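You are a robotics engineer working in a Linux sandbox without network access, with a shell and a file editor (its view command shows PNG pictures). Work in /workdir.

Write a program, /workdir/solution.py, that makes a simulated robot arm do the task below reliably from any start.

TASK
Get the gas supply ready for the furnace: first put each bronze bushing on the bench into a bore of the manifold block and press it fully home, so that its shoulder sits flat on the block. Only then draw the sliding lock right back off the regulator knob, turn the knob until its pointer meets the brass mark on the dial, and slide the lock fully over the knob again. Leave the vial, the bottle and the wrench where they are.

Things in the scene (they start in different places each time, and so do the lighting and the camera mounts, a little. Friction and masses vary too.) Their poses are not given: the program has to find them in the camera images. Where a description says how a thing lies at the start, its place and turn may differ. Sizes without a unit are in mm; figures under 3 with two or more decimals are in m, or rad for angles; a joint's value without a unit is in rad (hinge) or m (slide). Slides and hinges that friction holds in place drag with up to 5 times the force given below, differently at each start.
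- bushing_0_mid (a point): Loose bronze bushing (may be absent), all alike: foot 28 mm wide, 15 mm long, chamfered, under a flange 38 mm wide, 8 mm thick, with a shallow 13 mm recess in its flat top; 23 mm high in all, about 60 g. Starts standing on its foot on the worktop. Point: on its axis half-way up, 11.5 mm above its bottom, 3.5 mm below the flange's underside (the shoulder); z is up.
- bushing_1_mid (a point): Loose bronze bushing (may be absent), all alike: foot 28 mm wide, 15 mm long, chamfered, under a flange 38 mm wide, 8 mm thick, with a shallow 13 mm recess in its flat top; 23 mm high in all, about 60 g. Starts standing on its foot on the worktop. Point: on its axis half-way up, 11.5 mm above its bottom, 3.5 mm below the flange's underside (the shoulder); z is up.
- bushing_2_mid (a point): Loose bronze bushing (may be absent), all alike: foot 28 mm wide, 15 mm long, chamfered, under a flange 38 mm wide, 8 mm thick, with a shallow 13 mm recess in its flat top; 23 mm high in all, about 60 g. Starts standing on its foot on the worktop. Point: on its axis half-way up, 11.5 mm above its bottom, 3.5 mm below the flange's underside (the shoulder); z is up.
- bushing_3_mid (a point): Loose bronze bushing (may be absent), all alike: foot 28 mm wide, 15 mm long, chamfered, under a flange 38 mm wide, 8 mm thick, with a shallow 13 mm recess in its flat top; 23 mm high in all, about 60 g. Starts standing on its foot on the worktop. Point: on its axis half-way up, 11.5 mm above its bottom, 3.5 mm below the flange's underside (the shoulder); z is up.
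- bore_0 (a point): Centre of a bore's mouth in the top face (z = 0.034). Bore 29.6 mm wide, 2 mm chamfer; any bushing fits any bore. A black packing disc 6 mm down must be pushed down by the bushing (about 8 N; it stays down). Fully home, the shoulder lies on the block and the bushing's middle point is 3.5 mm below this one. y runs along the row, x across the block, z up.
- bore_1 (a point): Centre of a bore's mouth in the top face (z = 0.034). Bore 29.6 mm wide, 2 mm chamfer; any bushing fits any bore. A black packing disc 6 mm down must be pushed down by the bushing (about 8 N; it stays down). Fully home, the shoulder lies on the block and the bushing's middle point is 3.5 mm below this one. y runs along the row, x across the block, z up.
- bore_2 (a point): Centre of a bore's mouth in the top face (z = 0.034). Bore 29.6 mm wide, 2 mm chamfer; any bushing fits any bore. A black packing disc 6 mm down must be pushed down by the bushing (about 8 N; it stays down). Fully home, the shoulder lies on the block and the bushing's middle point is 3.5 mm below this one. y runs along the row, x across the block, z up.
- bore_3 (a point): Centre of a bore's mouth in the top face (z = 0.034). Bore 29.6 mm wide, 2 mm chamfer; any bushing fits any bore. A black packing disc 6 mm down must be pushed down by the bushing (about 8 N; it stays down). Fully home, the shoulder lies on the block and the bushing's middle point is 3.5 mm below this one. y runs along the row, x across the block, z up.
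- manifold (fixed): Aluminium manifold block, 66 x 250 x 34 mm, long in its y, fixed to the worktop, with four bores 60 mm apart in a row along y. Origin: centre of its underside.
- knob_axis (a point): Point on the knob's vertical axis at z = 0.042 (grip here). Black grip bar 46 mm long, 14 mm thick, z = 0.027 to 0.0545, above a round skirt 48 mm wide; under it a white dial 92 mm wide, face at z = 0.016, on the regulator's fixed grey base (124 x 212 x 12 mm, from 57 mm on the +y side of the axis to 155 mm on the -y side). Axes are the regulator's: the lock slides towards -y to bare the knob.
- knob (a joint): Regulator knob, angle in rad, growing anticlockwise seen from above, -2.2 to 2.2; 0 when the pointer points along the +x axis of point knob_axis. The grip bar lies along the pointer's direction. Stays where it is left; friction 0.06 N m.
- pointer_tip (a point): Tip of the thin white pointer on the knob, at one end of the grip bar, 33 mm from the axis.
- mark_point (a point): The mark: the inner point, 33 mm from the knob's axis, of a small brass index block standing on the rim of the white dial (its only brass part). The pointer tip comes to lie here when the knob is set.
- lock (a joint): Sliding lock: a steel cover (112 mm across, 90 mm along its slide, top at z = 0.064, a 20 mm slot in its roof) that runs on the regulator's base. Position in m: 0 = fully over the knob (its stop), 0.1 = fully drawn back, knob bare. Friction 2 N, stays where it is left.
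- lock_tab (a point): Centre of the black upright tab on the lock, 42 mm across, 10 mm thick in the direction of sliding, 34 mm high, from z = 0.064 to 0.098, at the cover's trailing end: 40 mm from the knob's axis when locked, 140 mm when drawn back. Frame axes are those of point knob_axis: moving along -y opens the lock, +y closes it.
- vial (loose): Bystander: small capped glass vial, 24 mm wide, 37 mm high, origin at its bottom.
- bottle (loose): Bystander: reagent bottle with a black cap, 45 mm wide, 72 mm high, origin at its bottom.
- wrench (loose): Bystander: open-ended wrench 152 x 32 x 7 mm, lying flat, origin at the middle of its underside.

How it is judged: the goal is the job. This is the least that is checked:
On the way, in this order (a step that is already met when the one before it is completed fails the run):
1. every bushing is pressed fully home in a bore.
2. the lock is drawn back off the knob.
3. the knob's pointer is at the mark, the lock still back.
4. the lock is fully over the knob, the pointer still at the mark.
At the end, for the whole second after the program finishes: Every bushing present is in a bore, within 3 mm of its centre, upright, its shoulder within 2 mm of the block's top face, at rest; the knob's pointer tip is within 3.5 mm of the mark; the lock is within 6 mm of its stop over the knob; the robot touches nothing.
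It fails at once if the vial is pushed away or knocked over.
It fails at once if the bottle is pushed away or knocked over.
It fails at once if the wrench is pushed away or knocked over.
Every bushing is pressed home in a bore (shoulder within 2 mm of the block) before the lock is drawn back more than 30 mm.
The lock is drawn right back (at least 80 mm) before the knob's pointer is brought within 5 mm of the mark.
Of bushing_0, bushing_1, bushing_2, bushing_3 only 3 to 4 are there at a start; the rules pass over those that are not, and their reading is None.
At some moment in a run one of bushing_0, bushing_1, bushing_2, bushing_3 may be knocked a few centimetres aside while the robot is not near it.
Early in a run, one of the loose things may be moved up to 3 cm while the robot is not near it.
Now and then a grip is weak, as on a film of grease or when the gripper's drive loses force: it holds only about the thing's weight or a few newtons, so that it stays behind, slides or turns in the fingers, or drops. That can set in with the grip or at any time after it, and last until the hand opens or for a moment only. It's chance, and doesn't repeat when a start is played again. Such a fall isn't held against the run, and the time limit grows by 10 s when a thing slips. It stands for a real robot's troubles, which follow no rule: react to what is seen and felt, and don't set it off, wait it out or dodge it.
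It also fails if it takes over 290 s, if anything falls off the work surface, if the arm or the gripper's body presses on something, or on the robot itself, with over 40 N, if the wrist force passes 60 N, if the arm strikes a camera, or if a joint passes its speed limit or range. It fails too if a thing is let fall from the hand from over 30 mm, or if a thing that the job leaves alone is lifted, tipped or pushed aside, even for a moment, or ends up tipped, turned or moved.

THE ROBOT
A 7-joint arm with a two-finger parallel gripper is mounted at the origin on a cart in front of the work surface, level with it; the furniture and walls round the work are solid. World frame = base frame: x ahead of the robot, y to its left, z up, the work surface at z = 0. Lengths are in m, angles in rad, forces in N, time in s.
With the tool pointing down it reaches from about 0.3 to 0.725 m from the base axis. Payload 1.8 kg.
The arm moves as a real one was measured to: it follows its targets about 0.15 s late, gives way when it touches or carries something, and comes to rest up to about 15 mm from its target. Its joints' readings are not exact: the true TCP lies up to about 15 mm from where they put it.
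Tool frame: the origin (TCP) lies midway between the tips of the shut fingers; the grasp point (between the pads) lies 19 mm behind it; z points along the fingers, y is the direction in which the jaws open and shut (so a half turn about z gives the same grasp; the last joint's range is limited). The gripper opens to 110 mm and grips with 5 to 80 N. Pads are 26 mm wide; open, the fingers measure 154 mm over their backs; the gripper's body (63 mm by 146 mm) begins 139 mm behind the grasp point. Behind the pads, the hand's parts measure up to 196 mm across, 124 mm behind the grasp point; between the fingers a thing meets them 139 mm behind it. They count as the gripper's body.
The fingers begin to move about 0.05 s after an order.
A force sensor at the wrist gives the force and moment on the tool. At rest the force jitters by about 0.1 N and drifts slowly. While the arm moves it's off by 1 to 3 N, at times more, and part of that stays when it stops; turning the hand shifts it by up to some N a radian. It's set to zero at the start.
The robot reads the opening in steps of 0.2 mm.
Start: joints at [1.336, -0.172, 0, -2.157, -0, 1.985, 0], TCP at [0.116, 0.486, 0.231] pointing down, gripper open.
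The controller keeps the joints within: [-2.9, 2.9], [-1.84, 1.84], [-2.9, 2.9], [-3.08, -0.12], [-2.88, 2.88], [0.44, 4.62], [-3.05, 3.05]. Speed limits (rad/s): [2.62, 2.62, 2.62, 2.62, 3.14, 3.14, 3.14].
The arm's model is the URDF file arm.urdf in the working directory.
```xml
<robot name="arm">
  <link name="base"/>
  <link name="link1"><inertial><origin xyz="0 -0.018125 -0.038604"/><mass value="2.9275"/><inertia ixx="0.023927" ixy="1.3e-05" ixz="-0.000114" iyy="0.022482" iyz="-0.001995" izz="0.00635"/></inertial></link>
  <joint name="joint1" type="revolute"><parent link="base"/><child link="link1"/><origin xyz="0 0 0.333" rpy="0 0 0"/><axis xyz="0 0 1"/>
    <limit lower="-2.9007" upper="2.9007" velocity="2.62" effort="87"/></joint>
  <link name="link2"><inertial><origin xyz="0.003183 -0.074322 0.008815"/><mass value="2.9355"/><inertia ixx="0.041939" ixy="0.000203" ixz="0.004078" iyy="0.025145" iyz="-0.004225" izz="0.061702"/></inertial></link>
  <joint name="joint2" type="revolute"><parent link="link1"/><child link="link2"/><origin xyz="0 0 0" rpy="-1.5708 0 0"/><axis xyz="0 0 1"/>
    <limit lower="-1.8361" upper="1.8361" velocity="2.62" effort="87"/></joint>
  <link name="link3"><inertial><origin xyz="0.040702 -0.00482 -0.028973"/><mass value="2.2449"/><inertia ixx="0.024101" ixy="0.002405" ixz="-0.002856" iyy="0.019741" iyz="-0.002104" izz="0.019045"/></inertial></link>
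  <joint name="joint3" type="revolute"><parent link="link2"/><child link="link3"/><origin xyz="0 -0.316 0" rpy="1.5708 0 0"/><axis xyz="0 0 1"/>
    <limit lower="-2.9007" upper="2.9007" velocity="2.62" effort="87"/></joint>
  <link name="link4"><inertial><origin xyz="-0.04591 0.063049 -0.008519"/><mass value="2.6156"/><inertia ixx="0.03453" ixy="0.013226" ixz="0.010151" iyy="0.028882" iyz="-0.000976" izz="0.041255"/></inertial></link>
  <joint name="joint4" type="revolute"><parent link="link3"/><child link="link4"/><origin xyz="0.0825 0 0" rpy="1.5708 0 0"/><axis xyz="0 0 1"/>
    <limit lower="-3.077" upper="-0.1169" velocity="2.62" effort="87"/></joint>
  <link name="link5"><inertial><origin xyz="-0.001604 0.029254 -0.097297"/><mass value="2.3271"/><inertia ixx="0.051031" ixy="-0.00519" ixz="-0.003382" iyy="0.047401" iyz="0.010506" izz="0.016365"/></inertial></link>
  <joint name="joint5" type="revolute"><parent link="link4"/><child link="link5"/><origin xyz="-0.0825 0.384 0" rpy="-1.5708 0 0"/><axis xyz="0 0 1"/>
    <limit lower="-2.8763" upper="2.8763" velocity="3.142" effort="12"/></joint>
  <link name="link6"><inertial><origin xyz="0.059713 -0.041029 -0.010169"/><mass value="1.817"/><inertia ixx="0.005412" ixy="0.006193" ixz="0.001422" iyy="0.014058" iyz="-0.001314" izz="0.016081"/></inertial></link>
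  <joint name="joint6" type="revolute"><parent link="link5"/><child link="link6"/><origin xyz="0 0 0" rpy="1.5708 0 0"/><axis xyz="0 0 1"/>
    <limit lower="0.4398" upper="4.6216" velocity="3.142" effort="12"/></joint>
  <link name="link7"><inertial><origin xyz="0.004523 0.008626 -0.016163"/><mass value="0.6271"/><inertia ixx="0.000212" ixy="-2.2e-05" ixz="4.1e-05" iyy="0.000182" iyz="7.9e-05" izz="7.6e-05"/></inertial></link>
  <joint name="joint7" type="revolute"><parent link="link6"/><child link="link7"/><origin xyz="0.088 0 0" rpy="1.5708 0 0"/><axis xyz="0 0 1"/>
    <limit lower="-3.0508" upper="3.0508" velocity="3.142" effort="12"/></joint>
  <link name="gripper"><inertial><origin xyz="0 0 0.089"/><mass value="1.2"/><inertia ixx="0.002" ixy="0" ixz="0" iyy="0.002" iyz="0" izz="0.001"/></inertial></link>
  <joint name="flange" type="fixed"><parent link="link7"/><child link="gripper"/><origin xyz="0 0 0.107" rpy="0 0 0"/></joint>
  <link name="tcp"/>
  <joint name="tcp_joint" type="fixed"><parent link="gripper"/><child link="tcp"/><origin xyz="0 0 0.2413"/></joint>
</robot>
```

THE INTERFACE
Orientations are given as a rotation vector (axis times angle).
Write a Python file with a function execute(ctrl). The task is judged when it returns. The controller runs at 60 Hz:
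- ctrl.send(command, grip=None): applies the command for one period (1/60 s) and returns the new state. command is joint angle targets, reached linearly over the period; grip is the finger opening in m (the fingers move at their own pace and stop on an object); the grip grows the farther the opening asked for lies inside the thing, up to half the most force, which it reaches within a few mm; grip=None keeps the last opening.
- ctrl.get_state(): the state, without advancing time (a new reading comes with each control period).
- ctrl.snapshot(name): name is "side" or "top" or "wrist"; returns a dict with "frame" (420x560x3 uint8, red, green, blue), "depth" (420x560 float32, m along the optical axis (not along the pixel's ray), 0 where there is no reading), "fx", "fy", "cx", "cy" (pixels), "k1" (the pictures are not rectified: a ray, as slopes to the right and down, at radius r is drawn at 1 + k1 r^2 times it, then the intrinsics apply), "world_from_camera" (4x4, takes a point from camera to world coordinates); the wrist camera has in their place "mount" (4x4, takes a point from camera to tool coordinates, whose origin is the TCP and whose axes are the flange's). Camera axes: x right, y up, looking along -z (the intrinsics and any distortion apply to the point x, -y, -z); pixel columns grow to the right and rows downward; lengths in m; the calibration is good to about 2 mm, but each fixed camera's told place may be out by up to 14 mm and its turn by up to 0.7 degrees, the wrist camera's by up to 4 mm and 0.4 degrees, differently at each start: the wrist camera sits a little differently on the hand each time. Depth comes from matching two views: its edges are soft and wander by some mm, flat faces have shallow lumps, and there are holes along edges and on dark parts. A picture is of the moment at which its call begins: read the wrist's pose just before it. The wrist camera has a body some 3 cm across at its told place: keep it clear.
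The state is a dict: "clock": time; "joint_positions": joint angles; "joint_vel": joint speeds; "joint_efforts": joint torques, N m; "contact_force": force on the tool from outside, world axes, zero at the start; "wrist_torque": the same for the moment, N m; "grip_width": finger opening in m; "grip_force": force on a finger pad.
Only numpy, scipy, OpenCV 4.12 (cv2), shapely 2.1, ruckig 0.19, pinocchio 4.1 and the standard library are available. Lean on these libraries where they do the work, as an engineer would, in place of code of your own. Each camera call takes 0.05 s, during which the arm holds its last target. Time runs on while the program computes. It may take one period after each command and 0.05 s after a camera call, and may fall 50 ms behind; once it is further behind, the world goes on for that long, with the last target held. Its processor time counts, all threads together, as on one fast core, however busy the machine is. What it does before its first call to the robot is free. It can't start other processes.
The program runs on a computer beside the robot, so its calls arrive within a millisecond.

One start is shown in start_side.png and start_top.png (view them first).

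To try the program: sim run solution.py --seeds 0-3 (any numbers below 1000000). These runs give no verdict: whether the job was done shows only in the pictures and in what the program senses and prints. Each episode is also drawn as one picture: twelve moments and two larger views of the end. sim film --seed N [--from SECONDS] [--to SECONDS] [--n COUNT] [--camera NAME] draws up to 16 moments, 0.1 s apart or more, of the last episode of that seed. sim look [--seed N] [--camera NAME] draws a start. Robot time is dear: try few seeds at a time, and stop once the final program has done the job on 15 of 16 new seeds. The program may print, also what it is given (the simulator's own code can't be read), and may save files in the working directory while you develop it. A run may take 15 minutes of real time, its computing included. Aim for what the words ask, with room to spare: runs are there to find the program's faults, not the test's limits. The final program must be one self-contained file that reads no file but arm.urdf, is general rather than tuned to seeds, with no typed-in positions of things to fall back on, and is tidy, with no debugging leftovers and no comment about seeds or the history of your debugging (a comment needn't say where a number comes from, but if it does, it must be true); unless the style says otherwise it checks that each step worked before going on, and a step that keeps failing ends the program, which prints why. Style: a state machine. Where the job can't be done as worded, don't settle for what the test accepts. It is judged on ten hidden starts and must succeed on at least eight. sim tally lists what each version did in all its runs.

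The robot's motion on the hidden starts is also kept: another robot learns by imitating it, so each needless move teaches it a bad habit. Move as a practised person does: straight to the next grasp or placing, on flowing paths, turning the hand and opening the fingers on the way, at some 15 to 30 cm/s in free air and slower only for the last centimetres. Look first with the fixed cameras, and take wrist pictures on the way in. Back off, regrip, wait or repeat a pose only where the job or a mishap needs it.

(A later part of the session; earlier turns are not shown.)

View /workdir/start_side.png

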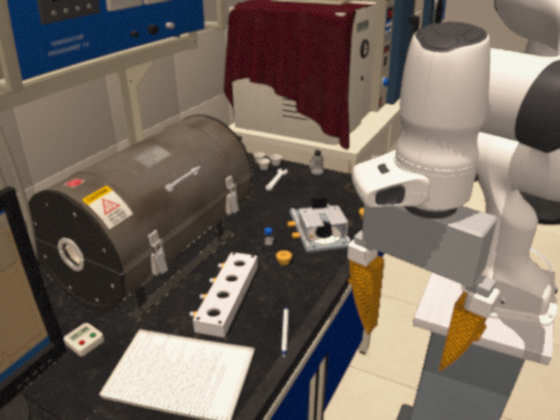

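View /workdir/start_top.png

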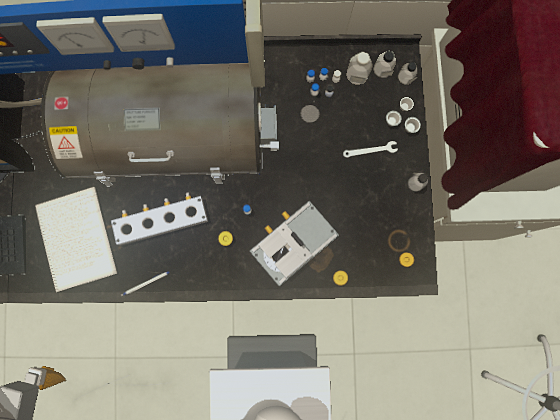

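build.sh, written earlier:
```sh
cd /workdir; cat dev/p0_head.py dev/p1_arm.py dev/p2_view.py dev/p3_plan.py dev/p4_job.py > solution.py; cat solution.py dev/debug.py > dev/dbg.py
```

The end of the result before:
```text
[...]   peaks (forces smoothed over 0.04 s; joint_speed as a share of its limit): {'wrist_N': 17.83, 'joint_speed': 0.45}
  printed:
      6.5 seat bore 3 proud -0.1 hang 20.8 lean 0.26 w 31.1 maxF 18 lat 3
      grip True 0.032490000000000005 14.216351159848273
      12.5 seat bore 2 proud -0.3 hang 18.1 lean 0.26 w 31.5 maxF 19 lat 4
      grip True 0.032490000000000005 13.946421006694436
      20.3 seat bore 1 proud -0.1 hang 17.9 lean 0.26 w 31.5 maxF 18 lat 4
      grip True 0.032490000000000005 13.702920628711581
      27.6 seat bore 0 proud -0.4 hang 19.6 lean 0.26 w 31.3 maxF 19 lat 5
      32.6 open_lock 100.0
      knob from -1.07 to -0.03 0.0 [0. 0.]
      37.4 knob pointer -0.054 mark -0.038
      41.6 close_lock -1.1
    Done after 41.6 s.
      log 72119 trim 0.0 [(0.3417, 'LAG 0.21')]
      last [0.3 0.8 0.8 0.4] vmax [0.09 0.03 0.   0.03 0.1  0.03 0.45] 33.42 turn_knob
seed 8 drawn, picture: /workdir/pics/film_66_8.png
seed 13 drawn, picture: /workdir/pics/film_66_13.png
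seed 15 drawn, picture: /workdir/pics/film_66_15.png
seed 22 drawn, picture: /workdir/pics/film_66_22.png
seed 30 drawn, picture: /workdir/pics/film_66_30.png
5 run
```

```bash
cd /workdir && sh dev/build.sh; wc -l solution.py; sed -n 1,420p solution.py
```

```bash
cd /workdir && sed -n 421,900p solution.py
```

```bash
cd /workdir && sed -n 901,1250p solution.py
```

```bash
cd /workdir && sed -n 1251,1700p solution.py; cat dev/debug.py; cat dev/ed.py
```

```text
1587 solution.py
"""Seat the bushings in the manifold, then unlock, set and lock the regulator knob.

The top camera gives the layout and a height map to plan in; the wrist camera refines each
target on the way in and checks each result. The job itself is the state machine `Job`.
"""
from collections import Counter, deque, namedtuple
from functools import cache, cached_property

import cv2
import numpy as np
import pinocchio as pin
import ruckig
from scipy.ndimage import gaussian_filter1d
from scipy.optimize import least_squares, linear_sum_assignment
from scipy.spatial.transform import Rotation

cv2.setNumThreads(1)

# ---------------------------------------------------------------- the parts (m)

BUSHING_HEIGHT, FLANGE_RADIUS, FLANGE_THICKNESS, FOOT_LENGTH = 0.023, 0.019, 0.008, 0.015
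FOOT_RADIUS, FOOT_END = 0.014, FOOT_LENGTH + FLANGE_THICKNESS / 2      # its end, from the flange's centre
BLOCK_SIZE, BLOCK_TOP = (0.066, 0.250), 0.034
BORE_RADIUS, BORE_OFFSETS = 0.0148, np.array([-0.09, -0.03, 0.03, 0.09])
SEATED_TOP = BLOCK_TOP + FLANGE_THICKNESS
BORE_OUTLINE = 0.031                                # height at which a bore's dark outline appears
PACKING_STROKE = 0.009
FITTINGS_SIZE, FITTINGS_TOP = (0.111, 0.21), 0.025  # a box round the fittings on the block's side
BUSHING_COUNTS = (3, 4)
BASE_SIZE, BASE_TOP, BASE_TO_AXIS = (0.124, 0.212), 0.012, 0.049
COVER_SIZE, COVER_TOP = (0.112, 0.090), 0.064
TAB_SIZE, TAB_TOP, TAB_LOCKED, LOCK_TRAVEL = (0.042, 0.010), 0.098, 0.040, 0.100
DIAL_RADIUS, DIAL_TOP, POINTER_RADIUS = 0.046, 0.016, 0.033
SKIRT_RADIUS, SKIRT_BOTTOM, SKIRT_TOP, MARK_MIDDLE = 0.024, 0.018, 0.026, 0.020
BAR_THICKNESS, BAR_TOP = 0.014, 0.0545
VIAL_RADIUS, VIAL_TOP = 0.012, 0.037


class GiveUp(Exception):
    """The job cannot be finished; the message says why."""


# ---------------------------------------------------------------- arm

DT = 1 / 60
CAMERA_TIME = 0.05                 # the arm holds its target this long for a picture
LEAD = 0.075 + DT                  # from sending a target until the arm's controller acts on it
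Q_MIN = np.array([-2.9, -1.84, -2.9, -3.08, -2.88, 0.44, -3.05])
Q_MAX = np.array([2.9, 1.84, 2.9, -0.12, 2.88, 4.62, 3.05])
# The arm's own controller (springs and dampers at the joints and at the flange) and
# its mechanics, as fitted to logged joint torques.
JOINT_SPRING = np.array([40., 30, 50, 25, 35, 25, 10])
JOINT_DAMPER = np.array([4., 6, 5, 5, 3, 2, 1])
FLANGE_SPRING = np.array([750., 750, 750, 15, 15, 15])
FLANGE_DAMPER = np.array([37., 37, 37, 2, 2, 2])
FRICTION = np.array([0.8, 1.15, 0.6, 0.88, 0.78, 0.95, 0.49])
ROTOR_INERTIA = np.array([0.14, 0.2, 0.14, 0.1, 0.04, 0.04, 0.04])
EXTRA_WEIGHT = 2.6                 # N at the flange that the URDF leaves out
REACH = 0.8                        # nothing farther from the base matters
POSTURE = np.diag([0., 0, 6, 0, 1, 0, 0])   # the spare freedom keeps joints 3 and 5 near zero

FAST = (0.26, 0.9, 5.0)            # limits of a stroke: speed, acceleration, jerk
BRISK = (0.16, 0.8, 6.0)
SLIDING = (0.13, 0.5, 4.0)
LOWERING = (0.10, 0.5, 4.0)
PRESSING = (0.045, 0.35, 4.0)
GENTLE = (0.04, 0.35, 4.0)
JOINT_PACE = 1.3                   # rad/s at most, in planned moves
TURN_RADIUS = 0.20                 # turning the hand 1 rad is timed like this much travel
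UP = np.array([0., 0, 1, 0, 0, 0])


def wrap(angle):
    return (angle + np.pi) % (2 * np.pi) - np.pi


def heading(angle):
    return np.array([np.cos(angle), np.sin(angle)])


def make_pose(xy, z, yaw, lean=0.0):
    """A pose is (x, y, z, yaw, tilt x, tilt y): the camera's side of the hand faces `yaw`, and the
    fingers point off straight down by the tilt. A lean is a tilt about the jaws' axis."""
    return np.r_[xy, z, yaw, lean * heading(yaw)]


def moved(xy=(0, 0), z=0.0, yaw=0.0):
    """A change of pose."""
    return np.r_[xy, z, yaw, 0, 0]


def hand_rotation(pose):
    cos, sin = heading(pose[3])
    return pin.exp3(np.array([pose[5], -pose[4], 0])) @ np.array([[cos, sin, 0], [sin, -cos, 0], [0, 0, -1]])


def hand_angles(rotation):
    """Yaw and tilt of tool axes."""
    fingers = rotation[:, 2]
    tilt = fingers[:2] / np.sinc(np.arccos(min(-fingers[2], 1.0)) / np.pi)
    upright = pin.exp3(np.array([-tilt[1], tilt[0], 0])) @ rotation
    return np.arctan2(upright[1, 0], upright[0, 0]), tilt


class Stroke:
    """A straight, jerk-limited change of pose. Strokes that overlap in time add up,
    which rounds corners and lets a correction join a move that is under way."""

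    def __init__(self, delta, limits, start=0.0):
        self.delta, self.start = np.array(delta, float), start
        self.length = self.length_of(self.delta)
        request = ruckig.InputParameter(1)
        request.target_position = [self.length]
        request.max_velocity, request.max_acceleration, request.max_jerk = ([v] for v in limits)
        self.profile = ruckig.Trajectory(1)
        ruckig.Ruckig(1).calculate(request, self.profile)
        self.duration = self.profile.duration

    @staticmethod
    def length_of(delta):
        return max(np.linalg.norm(delta[:3]), TURN_RADIUS * abs(delta[3]), 2 * TURN_RADIUS * np.linalg.norm(delta[4:]), 1e-6)

    @property
    def end(self):
        return self.start + self.duration

    def at(self, time):
        return self.delta * self.profile.at_time(min(max(time - self.start, 0.0), self.duration))[0][0] / self.length


class Brake:
    """Takes the place of all strokes and runs their speed down to rest."""

    def __init__(self, speed, start, duration=0.35):
        self.speed, self.start, self.duration = speed, start, duration
        self.delta, self.end = speed * duration / 2, start + duration

    def at(self, time):
        elapsed = min(time - self.start, self.duration)
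        return self.speed * (elapsed - max(elapsed, 0) ** 2 / (2 * self.duration))


class Arm:
    """Follows a sum of strokes. Joint targets are offset by what the soft controller needs to
    overcome inertia, damping and friction, and a slow trim removes the error that is left."""

    def __init__(self, ctrl):
        self.ctrl = ctrl
        self.model = pin.buildModelFromUrdf("arm.urdf")
        self.data = self.model.createData()
        self.tcp_frame = self.model.getFrameId("tcp")
        self.flange_frame = self.model.getFrameId("gripper")
        self.state = ctrl.get_state()
        self.q_plan = np.array(self.state["joint_positions"])
        self.origin = self.pose()
        self.strokes = []
        self.planned = deque([(self.now, self.q_plan)], maxlen=12)
        self.trim = np.zeros(7)            # joint torques
        self.trimming = True
        self.push = np.zeros(3)            # force that the tool is to exert, world axes
        self.opening = None

    @property
    def now(self):
        return self.state["clock"]

    @property
    def soon(self):
        """The earliest time at which a new stroke can start."""
        return self.now + LEAD + DT

    @property
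    def force(self):
        return np.array(self.state["contact_force"])

    @property
    def velocity(self):
        return self.jacobian(np.asarray(self.state["joint_positions"]), self.tcp_frame) @ self.state["joint_vel"]

    @property
    def width(self):
        return self.state["grip_width"]

    @property
    def goal(self):
        return self.origin + sum(s.delta for s in self.strokes)

    @property
    def arrival(self):
        return max([s.end for s in self.strokes], default=self.now)

    def tool(self, q=None):
        q = np.asarray(self.state["joint_positions"]) if q is None else q
        pin.framesForwardKinematics(self.model, self.data, q)
        return self.data.oMf[self.tcp_frame].homogeneous.copy()

    def pose(self):
        """Measured pose; the yaw is unwrapped to follow the last joint."""
        q, tool = self.state["joint_positions"], self.tool()
        yaw, tilt = hand_angles(tool[:3, :3])
        rough = q[0] + q[2] - q[6]
        return np.r_[tool[:3, 3], rough + wrap(yaw - rough), tilt]

    def reference(self, time):
        return self.origin + sum(s.at(time) for s in self.strokes)

    def jacobian(self, q, frame):
        return pin.computeFrameJacobian(self.model, self.data, q, frame, pin.LOCAL_WORLD_ALIGNED)

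    def solve(self, pose, q, steps=2):
        q, rotation, system = q.copy(), hand_rotation(pose), np.zeros((13, 13))
        system[:7, :7] = POSTURE + 0.01 * np.eye(7)
        for _ in range(steps):
            tool = self.tool(q)
            error = np.r_[pose[:3] - tool[:3, 3], pin.log3(rotation @ tool[:3, :3].T)]
            system[7:, :7] = self.jacobian(q, self.tcp_frame)
            system[:7, 7:] = system[7:, :7].T
            step = np.linalg.solve(system, np.r_[-POSTURE @ q, error])[:7]
            q += step / max(1.0, np.abs(step).max() / 0.4)
        return q

    def reaches(self, pose):
        azimuth = np.arctan2(pose[1], pose[0])
        q = self.solve(pose, np.array([azimuth, 0.3, 0, -1.9, 0, 2.2, azimuth - pose[3]]), 9)
        return (np.linalg.norm(self.tool(q)[:3, 3] - pose[:3]) < 1e-3 and q[3] < -0.65
                and np.all(q > Q_MIN + 0.1) and np.all(q < Q_MAX - 0.1))

    def top_speed(self, start, end):
        """The speed of a stroke from one pose to another that keeps all joints at an easy pace."""
        joints = [self.solve(start, self.q_plan, 4)]
        for pose in np.linspace(start, end, 13)[1:]:
            joints.append(self.solve(pose, joints[-1]))
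        sweep = 12 * np.abs(np.diff(joints, axis=0)).max()
        return np.clip(JOINT_PACE * Stroke.length_of((end - start) * (1 - UP)) / (sweep + 1e-9), 0.08, FAST[0])

    def add(self, delta, limits, start=0.0):
        stroke = Stroke(delta, limits, max(start, self.soon))
        self.strokes.append(stroke)
        return stroke

    def aim(self, pose, limits=BRISK, start=0.0):
        """Add the stroke that makes the motion end at `pose`."""
        return self.add(pose - self.goal, limits, start)

    def halt(self, pose=None):
        """Drop all strokes and stay at `pose`, by default the measured one."""
        self.origin, self.strokes = self.pose() if pose is None else pose, []
        self.q_plan = self.solve(self.origin, self.q_plan, 4)
        self.planned = deque([(self.now, self.q_plan)], maxlen=12)

    def brake(self):
        time = self.soon
        speed = (self.reference(time + DT) - self.reference(time - DT)) / (2 * DT)
        self.origin, self.strokes = self.reference(time), [Brake(speed, time)]

    def step(self, hold=0.0):
        """Send one target; `hold` is how long it will stay in force beyond its period."""
        time = self.now + LEAD + hold / 2
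        for stroke in [s for s in self.strokes if s.end < self.now]:
            self.origin = self.origin + stroke.delta
            self.strokes.remove(stroke)
        q = self.q_plan = self.solve(self.reference(time), self.q_plan)
        before, after = (self.solve(self.reference(time + d), q) for d in (-DT, DT))
        speed, acceleration = (after - before) / (2 * DT), (after - 2 * q + before) / DT ** 2
        times, plans = zip(*self.planned)
        error = np.array([np.interp(self.now, times, column) for column in np.transpose(plans)])
        error -= self.state["joint_positions"]
        self.planned.append((time, q))

        flange = self.jacobian(q, self.flange_frame)
        spring = np.diag(JOINT_SPRING) + flange.T * FLANGE_SPRING @ flange
        damper = np.diag(JOINT_DAMPER) + flange.T * FLANGE_DAMPER @ flange
        inertia = pin.crba(self.model, self.data, q) + np.diag(ROTOR_INERTIA)
        urge = speed
        if self.trimming:
            urge = speed + 2.0 * error
            self.trim += 2.5 * DT * spring @ np.clip(error, -0.01, 0.01)
            self.trim = np.clip(self.trim, -1.2 * FRICTION, 1.2 * FRICTION)
        torque = (inertia @ acceleration + damper @ speed + self.trim + EXTRA_WEIGHT * flange[2]
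                  + FRICTION * np.tanh(urge / 0.008)
                  + self.jacobian(q, self.tcp_frame)[:3].T @ self.push)
        target = np.clip(q + np.linalg.solve(spring, torque), Q_MIN + 0.02, Q_MAX - 0.02)
        self.state = self.ctrl.send(target, self.opening)

    def run(self, until, stop=None):
        """Follow the strokes until the given time; True if `stop` ended it early."""
        while self.now < until:
            self.step()
            if stop and stop():
                return True
        return False

    def snapshot(self, camera):
        """A picture, with the tool's pose, the opening and the hand's speed at that moment."""
        self.state = self.ctrl.get_state()
        self.step(hold=CAMERA_TIME)
        tool, width, speed = self.tool(), self.width, Stroke.length_of(self.velocity[[0, 1, 2, 5, 3, 4]])
        shot = self.ctrl.snapshot(camera)
        self.state = self.ctrl.get_state()
        return shot, tool, width, speed

# ---------------------------------------------------------------- pictures

# One finger's outline in tool axes: height behind the tip, half width, thickness.
FINGER_SECTIONS = [(0.0, 0.012, 0.005), (0.02, 0.012, 0.015), (0.045, 0.012, 0.026),
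                   (0.08, 0.012, 0.041), (0.14, 0.016, 0.044)]
# Landmarks on the hand in tool axes; y counts outwards from the pad's face.
FINGERTIP_CORNER = np.array([0.0118, 0.0016, 0.0])     # the corner on the camera's side
HOLDER_EDGE = np.array([0.0148, 0.02, -0.1217])        # where the orange finger meets its grey holder


class View:
    """A picture with its camera's pose, turned and shifted so that the worktop is z = 0."""

    ray_tables = {}

    def __init__(self, shot, pose, tool=None, width=None, speed=0.0):
        self.shot, self.depth, self.pose, self.width = shot, shot["depth"], pose, width
        self.rgb, self.tool, self.floor, self.bench = shot["frame"], tool, 0.0, None
        self.steadiness = 1 / (1 + (speed / 0.12) ** 2)        # in dim light a moving camera smears and lags
        self.focal, self.centre = np.array([shot["fx"], shot["fy"]]), np.array([shot["cx"], shot["cy"]])
        if shot["fx"] not in self.ray_tables:
            pixels = np.dstack(np.mgrid[:self.depth.shape[0], :self.depth.shape[1]][::-1])
            self.ray_tables[shot["fx"]] = self.rays(pixels).astype(np.float32)
        self.ray_table = self.ray_tables[shot["fx"]]

    def level(self):
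        """Fit the worktop. `floor` becomes its height in the arm's own coordinates, and the
        colours are balanced on its neutral grey. Returns the view, or None without a worktop."""
        depth, rgb = self.depth[::5, ::5], self.rgb[::5, ::5]
        points = (self.ray_table[::5, ::5] * depth[..., None]) @ self.pose[:3, :3].T + self.pose[:3, 3]
        keep = (depth > 0) & (np.abs(points[..., 2]) < 0.04) & (rgb.max(axis=2) < 110)
        pivot = (self.pose if self.tool is None else self.tool)[:3, 3]
        points, rgb = points[keep], rgb[keep]
        if len(points) < 300:
            return None
        design = np.c_[points[:, :2] - pivot[:2], np.ones(len(points))]
        plane = np.array([0, 0, np.median(points[:, 2])])
        for _ in range(5):
            error = np.abs(points[:, 2] - design @ plane)
            near = error < 2.5 * np.median(error)
            plane = np.linalg.lstsq(design[near], points[near, 2], rcond=None)[0]
        turn = Rotation.from_rotvec([-plane[1], plane[0], 0]).as_matrix()
        fix = np.eye(4)
        fix[:3, :3], fix[:3, 3] = turn, pivot - turn @ pivot - [0, 0, plane[2]]
        self.pose, self.floor = fix @ self.pose, plane[2]
        if self.tool is not None:
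            self.tool = fix @ self.tool
        bench = rgb[near].mean(axis=0)
        self.bench = bench.mean()
        self.rgb = cv2.transform(self.rgb, np.diag(self.bench / bench))
        return self

    def rays(self, pixels):
        drawn = (pixels - self.centre) / self.focal
        slope = drawn
        for _ in range(6):
            slope = drawn / (1 + self.shot["k1"] * (slope ** 2).sum(axis=-1, keepdims=True))
        return np.stack([slope[..., 0], -slope[..., 1], -np.ones(slope.shape[:-1])], axis=-1)

    def project(self, points):
        local = (points - self.pose[:3, 3]) @ self.pose[:3, :3]
        slope = local[..., :2] * [1, -1] / -local[..., 2:]
        return slope * (1 + self.shot["k1"] * (slope ** 2).sum(axis=-1, keepdims=True)) * self.focal + self.centre

    def on_plane(self, pixels, z):
        rays = self.rays(pixels) @ self.pose[:3, :3].T
        return self.pose[:2, 3] + rays[..., :2] * (z - self.pose[2, 3]) / rays[..., 2:]

    def sample(self, image, xy, z):
        """The image's values where the points xy (rows x columns x 2) at height z appear."""
        pixels = self.project(np.dstack([xy, np.full(xy.shape[:2], z)])).astype(np.float32)
        return cv2.remap(image, pixels, None, cv2.INTER_LINEAR)

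    def ring_height(self, centre, radius, z):
        """Median height of what is seen on a ring; NaN if the hand hides it."""
        ring = disc(centre, [radius], 36)
        heights = self.sample(self.height, ring, z)[self.sample(self.near_hand.astype(np.uint8), ring, z) == 0]
        heights = heights[np.isfinite(heights)]
        return np.median(heights) if len(heights) > 4 else np.nan

    @cached_property
    def points(self):
        """World point of each pixel; NaN without a depth reading."""
        depth = np.where(self.depth > 0, self.depth, np.nan)
        return cv2.transform(self.ray_table * depth[..., None], self.pose[:3])

    @cached_property
    def height(self):
        return np.ascontiguousarray(self.points[..., 2])

    @cached_property
    def channels(self):
        return cv2.split(cv2.GaussianBlur(self.rgb, (3, 3), 0.6).astype(np.float32))

    @cached_property
    def paleness(self):
        red, green, blue = self.channels
        return np.minimum(np.minimum(red, green), blue)

    @cached_property
    def bronze(self):
        red, green, blue = self.channels
        yellow = np.minimum(red, green) - blue
        return (yellow > 0.19 * red) & (yellow > 0.5 * self.bench + 4) & ~self.hand

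    @cached_property
    def hand(self):
        """Pixels that the robot's own hand covers."""
        if self.tool is None:
            return np.zeros(self.depth.shape, bool)
        mask = ((self.depth > 0) & (self.depth < 0.13)).astype(np.uint8)
        for side in (-1, 1):
            corners = np.array([(x, side * (self.width / 2 + y), -back) for back, half, thick in FINGER_SECTIONS
                                for x in (-half, half) for y in (0, thick)])
            pixels = self.project(corners @ self.tool[:3, :3].T + self.tool[:3, 3])
            cv2.fillConvexPoly(mask, cv2.convexHull(np.rint(pixels).astype(np.int32)), 1)
        return cv2.dilate(mask, np.ones((5, 5), np.uint8)) > 0

    @cached_property
```

```text
    def bushings(self):
        return find_bushings(self)

    @cached_property
    def near_hand(self):
        return cv2.dilate(self.hand.astype(np.uint8), np.ones((3, 3), np.uint8)) > 0

    @cached_property
    def unhidden(self):
        """1 where neither the hand nor a bronze part is in the way, else 0."""
        return (~self.hand & (cv2.dilate(self.bronze.astype(np.uint8), np.ones((5, 5), np.uint8)) == 0)).astype(np.float32)


def find_fingertip(view, expected, outward):
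    """Pixel at which an open finger's inner and upper edges meet, or None."""
    red, _, blue = view.channels
    left, top = origin = np.rint(expected).astype(int) - [35, 14]
    patch = ((red - blue) / (red + blue + 1))[top:top + 45, left:left + 71]
    outline = max(blobs(cv2.resize(patch, None, fx=4, fy=4) > 0.6 * np.percentile(patch, 90), 1), key=len, default=None)
    if outline is None:
        return None
    outline = (outline + 0.5) / 4 - 0.5 + origin
    tip = outline[np.argmin(outline[:, 1] + 0.3 * outward * outline[:, 0])]
    out, down = ((outline - tip) * [outward, 1]).T
    inner = outline[(down > 3) & (down < 14) & (out < 3)]
    upper = outline[(out > 3) & (out < 18) & (down < out + 1)]
    if min(len(inner), len(upper)) < 10:
        return None
    a, b = np.polyfit(inner[:, 1], inner[:, 0], 1)
    c, d = np.polyfit(upper[:, 0], upper[:, 1], 1)
    return np.linalg.solve([[1, -a], [-c, 1]], [b, d])


def find_holder_edge(view, expected):
    """Tool z of the edge between finger and holder, from its row and the depth of the holder's face."""
    red, _, blue = view.channels
    column, row = np.rint(expected).astype(int)
    columns, first = slice(column - 20, column + 20), row - 20
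    orange = ((red - blue) / (red + blue + 1))[first:first + 40, columns].mean(axis=1)
    drops = np.maximum(orange[:-1] - orange[1:], 0) ** 3
    edge = first + 0.5 + drops @ np.arange(len(drops)) / (drops.sum() + 1e-12)
    rows = int(edge) + np.arange(4, 25)
    nearness = 1 / np.maximum(np.median(view.depth[rows, columns], axis=1), 1e-3)
    ray = view.pose[:3, :3] @ view.rays(np.array([column, edge]))
    return view.pose[2, 3] + ray[2] / np.polyval(np.polyfit(rows, nearness, 1), edge)


def calibrate_mount(shot, width):
    """The wrist camera's mount, shifted so that the open hand lies where the camera sees it."""
    view, mount = View(shot, shot["mount"]), np.array(shot["mount"])

    def on_finger(landmark, side):
        return (landmark + [0, width / 2, 0]) * [1, side, 1]

    rise = HOLDER_EDGE[2] - find_holder_edge(view, view.project(on_finger(HOLDER_EDGE, -1)))
    shifts = []
    for side in (-1, 1):
        corner = on_finger(FINGERTIP_CORNER, side)
        pixel = find_fingertip(view, view.project(corner), side)
        if pixel is not None:
            shifts.append(np.r_[corner[:2] - view.on_plane(pixel, -rise), rise])
    shifts = [shift for shift in shifts if np.linalg.norm(shift) < 0.008]
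    if shifts:
        mount[:3, 3] += np.mean(shifts, axis=0)
    return mount


def blobs(mask, least_area):
    """Outlines of the mask's connected parts, in pixels."""
    outlines = cv2.findContours(mask.astype(np.uint8), cv2.RETR_EXTERNAL, cv2.CHAIN_APPROX_NONE)[0]
    return [o[:, 0] for o in outlines if cv2.contourArea(o) >= least_area]


def fit_circle(xy, radius, centre, tolerance):
    """Centre of a circle of known radius through most of the points, and the share of its rim they cover."""
    near = np.zeros(len(xy), bool)
    for scale in (6, 4, 3, 2, 1.5, 1, 1, 1):
        offset = xy - centre
        distance = np.linalg.norm(offset, axis=1) + 1e-9
        near = np.abs(distance - radius) < scale * tolerance
        if near.sum() < 8:
            return centre, 0.0
        centre = centre + np.linalg.lstsq((offset / distance[:, None])[near], distance[near] - radius, rcond=0.05)[0]
    sectors = (np.arctan2(*(xy[near] - centre).T) * 12 / np.pi) // 1
    return centre, len(np.unique(sectors)) / 24


def disc(centre, radii, count=24):
    """Points on rings round a centre (rings x count x 2)."""
    return centre + np.multiply.outer(radii, heading(np.arange(count) * 2 * np.pi / count).T)


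def rectangle(centre, size, angle):
    corners = np.array([[1, 1], [1, -1], [-1, -1], [-1, 1]]) * size / 2
    return centre + corners @ np.array([heading(angle), heading(angle + np.pi / 2)])


class Grid:
    """Square cells over the part of the bench in reach; rows run along x, columns along y."""

    LOW, HIGH = np.array([0.0, -0.64]), np.array([0.88, 0.64])

    def __init__(self, cell):
        self.cell = cell
        self.shape = tuple(np.rint((self.HIGH - self.LOW) / cell).astype(int))

    def centres(self):
        return self.LOW + np.dstack(np.indices(self.shape)) * self.cell

    def index(self, xy):
        cells = np.clip(np.rint((xy - self.LOW) / self.cell).astype(int), 0, np.array(self.shape) - 1)
        return cells[..., 0], cells[..., 1]


def find_plate(view, size, z, holes=()):
    """Centre and turn (modulo a half turn) of a pale rectangle with dark holes along its y."""
    pale = np.clip((view.paleness - view.bench - 10) / 35, 0, 1)
    pale[(view.height < -0.03) | (view.height > 0.12)] = 0

    def best(xy, angles, cell):
        image, results = view.sample(pale, xy, z), []
        half = int((np.hypot(*size) / 2 + 0.012) / cell)
        offsets = (np.dstack(np.indices((2 * half + 1,) * 2)) - half) * cell
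        for angle in angles:
            x, y = offsets @ heading(angle), offsets @ heading(angle + np.pi / 2)
            outside = np.maximum(np.abs(x) - size[0] / 2, np.abs(y) - size[1] / 2)
            weights = np.clip(-outside / cell * 2, -1, 1) * (outside < 0.015)
            weights[outside < -0.012] *= 0.4
            for hole in holes:
                weights[np.hypot(x, y - hole) < BORE_RADIUS] = -1.5
            score = cv2.filter2D(image, -1, (weights / weights[weights > 0].sum()).astype(np.float32),
                                 borderType=cv2.BORDER_CONSTANT)
            results.append((score.max(), xy[np.unravel_index(score.argmax(), score.shape)], angle))
        return max(results, key=lambda result: result[0])

    _, centre, angle = best(Grid(0.007).centres(), np.arange(-np.pi / 2, np.pi / 2, 0.1), 0.007)
    nearby = centre + (np.dstack(np.indices((121, 121))) - 60) * 0.0025
    score, centre, angle = best(nearby, angle + np.arange(-0.08, 0.081, 0.01), 0.0025)
    return (centre, angle) if score > 0.5 else None


def find_regulator(view):
    """The knob's axis and the regulator's turn, from the base and from which end bears the cover."""
    plate = find_plate(view, BASE_SIZE, BASE_TOP)
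    if plate is None:
        return None
    centre, angle = plate
    ends = [np.nanmedian(view.sample(view.height, disc(centre + side * BASE_TO_AXIS * heading(angle + np.pi / 2),
                                                      [0.02, 0.03]), BASE_TOP)) for side in (1, -1)]
    angle = wrap(angle + np.pi * (ends[1] > ends[0]))
    return centre + BASE_TO_AXIS * heading(angle + np.pi / 2), angle


def find_lock(view, axis, turn):
    """How far the lock stands from its stop, from where its black tab crosses the base's middle."""
    places = np.arange(-0.005, 0.035, 0.001)
    across = np.outer(np.linspace(0.012, 0.018, 4) * [[1], [-1]], heading(turn))
    middles = axis - np.outer(TAB_LOCKED + places, heading(turn + np.pi / 2))
    shade = view.sample(view.paleness, middles[:, None] + across, TAB_TOP - 0.008).mean(axis=1)
    return max(places[np.argmin(gaussian_filter1d(shade, 3))], 0.0)


def find_vials(view):
    """Places of blue caps, which are too small to show well in the top camera's depth."""
    red, _, blue = view.channels
    caps = blobs((blue > 1.6 * red + 20) & (np.abs(view.height - 0.03) < 0.035), 6 if view.tool is None else 60)
    places = [view.on_plane(cap.mean(axis=0), VIAL_TOP) for cap in caps]
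    return [xy for xy in places if np.linalg.norm(xy) < REACH]


Bushing = namedtuple("Bushing", "xy top")


def find_bushings(view):
    """Upright bushings, seen as round flanges, with the height of their tops."""
    found = []
    for outline in blobs(view.bronze, 60):
        x, y, w, h = cv2.boundingRect(outline)
        inside = np.zeros((h, w), np.uint8)
        cv2.drawContours(inside, [outline - [x, y]], 0, 1, -1)
        depth = cv2.distanceTransform(np.pad(inside, 1), cv2.DIST_L2, 3)[1:-1, 1:-1]
        heights = view.height[y:y + h, x:x + w][depth > 0.4 * depth.max()]
        if np.isnan(heights).all():
            continue
        top = np.nanmedian(heights)
        if not 0.004 < top < (0.09 if view.tool is None else 0.3):
            continue
        pixel = (view.pose[2, 3] - top) / view.focal[0]
        middle = top - FLANGE_THICKNESS / 2
        rim = view.on_plane(outline[~view.near_hand[outline[:, 1], outline[:, 0]]], middle)
        start = view.on_plane(np.array(np.unravel_index(depth.argmax(), depth.shape))[::-1] + [x, y], middle)
        centre, share = fit_circle(rim, FLANGE_RADIUS, start, max(0.0015, pixel))
        if share < 0.35 or depth.max() * pixel < (0.65 if view.tool is None else 0.45) * FLANGE_RADIUS:
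            continue
        if view.tool is None or abs(view.ring_height(centre, 0.0155, top) - top) < 0.004:
            found.append(Bushing(centre, top))
    return found


def find_bronze_lumps(view):
    """Bronze patches as large as a bushing, however it lies: (point, outline)."""
    lumps = []
    for outline in blobs(view.bronze, 40):
        inside = cv2.drawContours(np.zeros(view.depth.shape, np.uint8), [outline], 0, 1, -1) > 0
        points = view.points[inside & (view.depth > 0)]
        if len(points) > 20:
            point = np.median(points, axis=0)
            area = inside.sum() * (np.median(view.depth[inside]) / view.focal[0]) ** 2
            if 0.0005 < area < 0.003 and 0.004 < point[2] < TAB_TOP and np.linalg.norm(point[:2]) < REACH:
                lumps.append((point, outline))
    return lumps


def bushing_distance(points, centre, axis):
    """Signed distance to a bushing, given its flange's centre and the direction from foot to flange."""
    along = (points - centre) @ axis
    radial = np.sqrt(np.maximum(((points - centre) ** 2).sum(axis=-1) - along ** 2, 0))

    def cylinder(radius, middle, length):
        out, past = radial - radius, np.abs(along - middle) - length / 2
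        return np.hypot(np.maximum(out, 0), np.maximum(past, 0)) + np.minimum(np.maximum(out, past), 0)

    return np.minimum(cylinder(FLANGE_RADIUS, 0, FLANGE_THICKNESS), cylinder(FOOT_RADIUS, -FOOT_END / 2, FOOT_END))


def fit_bushing(view, point, outline, axis=None):
    """Flange centre and axis of a bushing in any attitude, from its depth and its outline; or None."""
    inside = cv2.drawContours(np.zeros(view.depth.shape, np.uint8), [outline], 0, 1, -1)
    surface = view.points[(cv2.erode(inside, np.ones((5, 5), np.uint8)) > 0) & (view.depth > 0)]
    surface = surface[::max(len(surface) // 150, 1)]
    rim = outline[~view.near_hand[outline[:, 1], outline[:, 0]]][::4]
    if len(surface) < 40 or len(rim) < 12:
        return None
    sights = np.array([np.c_[view.on_plane(rim, z), np.full(len(rim), z)] for z in point[2] + np.arange(-0.03, 0.02, 0.0015)])

    def misfit(x):
        centre, direction = x[:3] / 1000, x[3:] / np.linalg.norm(x[3:])
        return 1000 * np.r_[bushing_distance(surface, centre, direction),
                            2 * bushing_distance(sights, centre, direction).min(axis=0), (np.linalg.norm(x[3:]) - 20) / 1000]

    axes = [axis] if axis is not None else [(0, 0, 1), (0, 0, -1), *np.c_[disc((0, 0), [0.95], 6)[0], np.full(6, 0.31)]]
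    starts = [np.r_[1000 * point - [0, 0, 12] + 7 * np.array(a), 20 * np.array(a)] for a in axes]
    best = min((least_squares(misfit, x, loss="soft_l1", f_scale=0.7, max_nfev=25, ftol=1e-3) for x in starts),
               key=lambda fit: fit.cost)
    if np.percentile(np.abs(best.fun), 70) > 2:
        return None
    return best.x[:3] / 1000, best.x[3:] / np.linalg.norm(best.x[3:])


def find_dark_disc(view, guess, reach, radius, near_z, far_z):
    """Centre of a black disc on a pale ground near the guess, and how far to trust it; or None.
    Its outline lies at height `near_z` on the camera's side and at `far_z` on the other."""
    z, half = (near_z + far_z) / 2, int((reach + radius) / 0.001) + 10
    offsets = (np.dstack(np.indices((2 * half + 1,) * 2)) - half) * 0.001
    seen = view.sample(view.unhidden, guess + offsets, z)
    dark = (view.sample(view.paleness, guess + offsets, z) < 1.6 * view.bench) * seen
    kernel = np.hypot(*(np.indices((65, 65)) - 32)) * 0.001
    inner, outer = kernel < radius - 0.003, np.abs(kernel - radius - 0.005) < 0.0025
    score = np.minimum(*(cv2.filter2D(image, -1, (part / part.sum()).astype(np.float32))
                         for image, part in ((dark, inner), (seen - dark, outer))))
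    score[np.linalg.norm(offsets, axis=2) > reach] = 0
    if score.max() < 0.5:
        return None
    centre = guess + offsets[np.unravel_index(score.argmax(), score.shape)]
    spokes, each = disc(centre, np.arange(radius - 0.007, radius + 0.009, 0.0003), 48), np.arange(48)
    profile = view.sample(view.paleness, spokes, z)
    black = np.median(profile[:6])
    first = (profile > black + 0.45 * (np.percentile(profile[-10:], 50) - black)).argmax(axis=0)
    hidden = np.cumsum(view.sample(view.unhidden, spokes, z) < 0.99, axis=0)[first, each] > 0
    rim = spokes[first, each][(first > 0) & ~hidden]
    slant = (centre - view.pose[:2, 3]) / (view.pose[2, 3] - z)
    rim = rim + np.outer(z - np.where((rim - centre) @ slant > 0, far_z, near_z), slant)
    centre, share = fit_circle(rim, radius - 0.0003, centre, 0.0012)
    if share < 0.45 or np.linalg.norm(slant) > 1.1:
        return None
    return centre, view.steadiness * share ** 3 / (1 + slant @ slant / 0.3 ** 2)


def find_pointer(view, axis):
    """Direction of the white stripe on the knob's bar, or None."""
    along = np.arange(0.004, 0.0185, 0.0005)

    def line(angles, sideways):
        xy = heading(angles).T[:, None] * along[:, None] + (sideways * heading(angles + np.pi / 2)).T[:, None]
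        return view.sample(view.paleness * view.unhidden, axis + xy, BAR_TOP)

    angles = np.arange(-np.pi, np.pi, 0.04)
    contrast = np.percentile(line(angles, 0) - np.maximum(line(angles, 0.0045), line(angles, -0.0045)), 35, axis=1)
    if contrast.max() < view.bench:
        return None
    angle = angles[contrast.argmax()]
    sideways = np.arange(-0.004, 0.0041, 0.00025)
    for _ in range(2):
        patch = line(np.full(len(sideways), angle), sideways)
        patch = np.maximum(patch / (patch.max(axis=0) + 1) - 0.55, 0)
        mass = patch.sum(axis=0) + 1e-9
        whole = np.abs(mass / np.median(mass) - 1) < 0.3
        if whole.sum() < 16:
            return None
        angle += np.polyfit(along[whole], sideways @ patch[:, whole] / mass[whole], 1)[0]
    return angle


def find_mark(view, axis):
    """Direction of the brass mark from the knob's axis, or None unless all of it is in sight."""
    for outline in blobs(view.bronze, 12):
        rim = view.on_plane(outline, MARK_MIDDLE) - axis
        radii = np.linalg.norm(rim, axis=1)
        if (POINTER_RADIUS - 0.006 < radii.min() and radii.max() < DIAL_RADIUS + 0.006 and np.ptp(radii) > 0.006
                and not view.near_hand[outline[:, 1], outline[:, 0]].any()):
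            return np.arctan2(*rim.mean(axis=0)[::-1])
    return None


def find_tab(view, guess):
    """Centre of the lock's tab, the only black thing that tall on the regulator, or None."""
    high = (np.abs(view.height - TAB_TOP) < 0.006) & (view.paleness < 1.5 * view.bench) & ~view.hand
    xy = view.points[high][:, :2]
    xy = xy[np.linalg.norm(xy - guess, axis=1) < 0.13]
    if len(xy) < 40:
        return None
    xy = xy[np.linalg.norm(xy - np.median(xy, axis=0), axis=1) < TAB_SIZE[0]]
    centre, size, _ = cv2.minAreaRect(xy.astype(np.float32))
    return np.array(centre) if 0.6 < max(size) / TAB_SIZE[0] < 1.4 else None

# ---------------------------------------------------------------- free space

HEADROOM = 0.016                   # kept under the hand and its load while they move sideways
ELBOW_ROOM = 0.02                  # wanted beside the hand at a grasp
NEAREST_PASS = 0.40                # sideways moves swing round the base outside this radius


@cache
def hand_points(opening):
    """Points on the outside of fingers, gripper, camera and wrist, in tool axes."""
    sections = np.array(FINGER_SECTIONS)
    points = []
    for back in (0, 0.01, 0.02, 0.03, 0.045, 0.06, 0.08, 0.11, 0.14):
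        half, thick = (np.interp(back, sections[:, 0], sections[:, k]) for k in (1, 2))
        points += [(x, side * (opening / 2 + y), -back) for side in (-1, 1) for x in (-half, half) for y in (0, thick)]
    for back in (0.158, 0.19, 0.225):
        points += [(x, y, -back) for x in (-0.032, 0.032) for y in np.linspace(-0.073, 0.073, 7)]
        points += [(0, y, -back) for y in (-0.073, 0.073)]
    for centre, radius, back in (((0.074, -0.022), 0.02, 0.205), ((0.074, -0.022), 0.02, 0.235),
                                 ((0, 0), 0.05, 0.25), ((0, 0), 0.05, 0.3), ((0, 0), 0.06, 0.36), ((0, 0), 0.06, 0.44)):
        points += [(x, y, -back) for x, y in disc(centre, [radius], 10)[0]]
    return np.array(points)


class Space:
    """Height map of the bench in the top camera's coordinates, with clearance tests for the hand."""

    LEVELS = np.r_[np.arange(0.005, 0.11, 0.01), np.arange(0.12, 0.33, 0.02), 0.4, 0.5]

    def __init__(self, top_view):
        self.grid = Grid(0.004)
        points = top_view.points[(top_view.height > 0.045) & (top_view.height < 0.6)]
        points = points[(points[:, 0] > 0.3) & np.all((points[:, :2] > Grid.LOW) & (points[:, :2] < Grid.HIGH), axis=1)]
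        self.fixed = np.zeros(self.grid.shape, np.float32)
        np.maximum.at(self.fixed, self.grid.index(points[:, :2]), points[:, 2])
        self.fixed = cv2.medianBlur(self.fixed, 3)
        bare = (np.abs(top_view.height) < 0.02) & (top_view.paleness < 1.7 * top_view.bench)
        bare = top_view.sample(bare.astype(np.uint8), self.grid.centres(), 0.0)
        self.bare = cv2.morphologyEx(bare, cv2.MORPH_CLOSE, np.ones((3, 3), np.uint8)) > 0
        self.furnish([])

    def paint(self, heights, outline, top):
        cells = (np.reshape(outline, (-1, 2)) - Grid.LOW)[:, ::-1] / self.grid.cell
        return cv2.fillConvexPoly(heights, np.rint(cells * 16).astype(np.int32), float(top), shift=4)

    def clear(self, outline, top):
        """Forget what was seen inside an outline up to a height, because it can move."""
        self.fixed[(self.paint(np.zeros_like(self.fixed), outline, 1) > 0) & (self.fixed < top)] = 0

    def furnish(self, things):
        """Set the things that stand on the bench besides the fixed ones: (outline, height)."""
        heights = np.zeros_like(self.fixed)
        for outline, top in sorted(things, key=lambda thing: thing[1]):
            self.paint(heights, outline, top)
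        self.heights = np.maximum(heights, self.fixed)
        self.widened = cv2.dilate(self.heights, cv2.getStructuringElement(cv2.MORPH_ELLIPSE, (7, 7)))
        self.distances = None

    def free_spots(self, xy):
        """Places on the bare bench, 4 cm apart; roomy ones near xy come first."""
        room = self.grid.cell * cv2.distanceTransform((self.bare & (self.heights == 0)).astype(np.uint8), cv2.DIST_L2, 5)
        spots, room = self.grid.centres()[::10, ::10], room[::10, ::10]
        usable = (room > 0.04) & (np.abs(np.linalg.norm(spots, axis=2) - 0.52) < 0.11)
        if not usable.any():
            raise GiveUp("no free place on the bench")
        return spots[usable][np.argsort(np.linalg.norm(spots[usable] - xy, axis=1) - 3 * np.minimum(room[usable], 0.08))]

    @staticmethod
    def place(poses, opening):
        rotations = np.array([hand_rotation(pose).T for pose in poses])
        return poses[:, None, :3] + hand_points(opening) @ rotations

    def clearance(self, poses, opening):
        """For each pose, the least sideways distance from the hand to anything as high as it."""
        if self.distances is None:
            self.distances = self.grid.cell * np.array(
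                [cv2.distanceTransform((self.heights <= level).astype(np.uint8), cv2.DIST_L2, 5) for level in self.LEVELS])
        points = self.place(poses, opening)
        level = np.maximum(np.searchsorted(self.LEVELS, points[..., 2] - 0.001) - 1, 0)
        return self.distances[(level, *self.grid.index(points[..., :2]))].min(axis=1)

    def safe_height(self, poses, opening, hang):
        """For each pose, the TCP height that clears everything; a load hangs `hang` below the TCP."""
        points = self.place(poses * (1 - UP), opening)
        if hang:
            load = np.c_[disc((0, 0), [0.008, 0.017], 8).reshape(-1, 2), np.full(16, -hang)]
            points = np.concatenate([points, (poses * (1 - UP))[:, None, :3] + load], axis=1)
        return (self.widened[self.grid.index(points[..., :2])] - points[..., 2]).max(axis=1) + HEADROOM


def plan_travel(start, goal, safe_height, top_speed):
    """Strokes, timed from zero, for one flowing arc from start to goal. The arc is as flat as the
    obstacles allow, and ends above the goal where that is not clear of them."""
    corners = [start, goal]
    line = (goal - start)[:2]
    nearest = np.clip(-start[:2] @ line / max(line @ line, 1e-9), 0, 1)
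    via = start + nearest * (goal - start)
    if 0.15 < nearest < 0.85 and np.linalg.norm(via[:2]) < NEAREST_PASS - 0.04:
        via[:2] *= NEAREST_PASS / np.linalg.norm(via[:2])
        corners.insert(1, via)
    legs = []
    for a, b in zip(corners, corners[1:]):
        handover = legs[-1].end - FAST[0] / FAST[1] - FAST[1] / FAST[2] if legs else 0
        legs.append(Stroke((b - a) * (1 - UP), (top_speed(a, b), *FAST[1:]), handover))
    duration = legs[-1].end
    times = np.linspace(0, duration, 45)
    poses = np.array([start + sum(leg.at(t) for leg in legs) for t in times])
    needed = safe_height(poses)
    end_height = max(goal[2], needed[-1])
    peak = max(needed.max(), start[2], end_height)

    def climb(base, times, poses, needed):
        """The slowest climb from base to the peak that stays clear, with the least head start."""
        gone = np.linalg.norm((poses - poses[0]) * [1, 1, 0, 0.05, 0.05, 0.05], axis=1)
        needed = np.where(gone > 0.003, needed - np.interp(gone, [0, 0.03], [0.7 * HEADROOM, 0.002]), 0)
        for lead in (0, 0.1, 0.2, 0.3, 0.45, 0.6, 0.9, 1.5):
            for speed in (0.03, 0.05, 0.08, 0.12, 0.2):
                stroke = Stroke(UP * (peak - base), (speed, *FAST[1:]), -lead)
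                if ((stroke.end <= max(duration - 0.1, 0.3) or speed == 0.2)
                        and all(base + stroke.at(t)[2] > z for t, z in zip(times, needed) if z > base)):
                    return stroke
        return stroke

    rise = climb(start[2], times, poses, needed)
    fall = climb(end_height, times, poses[::-1], needed[::-1])
    fall.delta, fall.start = -fall.delta, duration - fall.end
    strokes = [rise, *legs, fall]
    first = min(stroke.start for stroke in strokes)
    for stroke in strokes:
        stroke.start -= first
    return strokes


# ---------------------------------------------------------------- the job

LEANS = (0.0, 0.09, 0.18, 0.26)    # leaning back keeps gripper and camera off the furnace
MOST_LEAN = 0.9                    # when righting a fallen bushing
FLANGE_GRIP = 0.0073               # TCP below a bushing's top, so that the tips stay above its shoulder
TIP_HALF_WIDTH = 0.0055            # a leaning fingertip reaches this much lower per rad
PICK_OPENING, RELEASE_OPENING, SEARCH_OPENING = 0.058, 0.047, 0.085
TAB_OPENING, KNOB_OPENING = 0.044, 0.036
PRESS_OPENING = 0.016              # the tips stand on the flange either side of its recess
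TAB_GRIP_Z, KNOB_GRIP_Z = 0.078, 0.038
SQUEEZE = 0.007                    # the opening asked for lies this far inside the thing held
TWIST_PLAY = 0.015                 # rad by which the knob trails the soft fingers
OVERTRAVEL, MOST_PRESS = 0.003, 46.0           # m and N, when pressing a bushing home
SEATED_STEP = 0.0076               # how high a seated flange reads above the block in the soft depth
SEAT_TOLERANCE, POINTER_TOLERANCE, LOCK_TOLERANCE = 0.0008, 0.045, 0.0035
MOST_FAILURES = 6                  # of one kind
TIME_LIMIT = 275.0


def nearest(things, xy, reach, place=lambda thing: thing):
    best = min(things, key=lambda thing: np.linalg.norm(place(thing) - xy), default=None)
    return best if best is not None and np.linalg.norm(place(best) - xy) < reach else None
```

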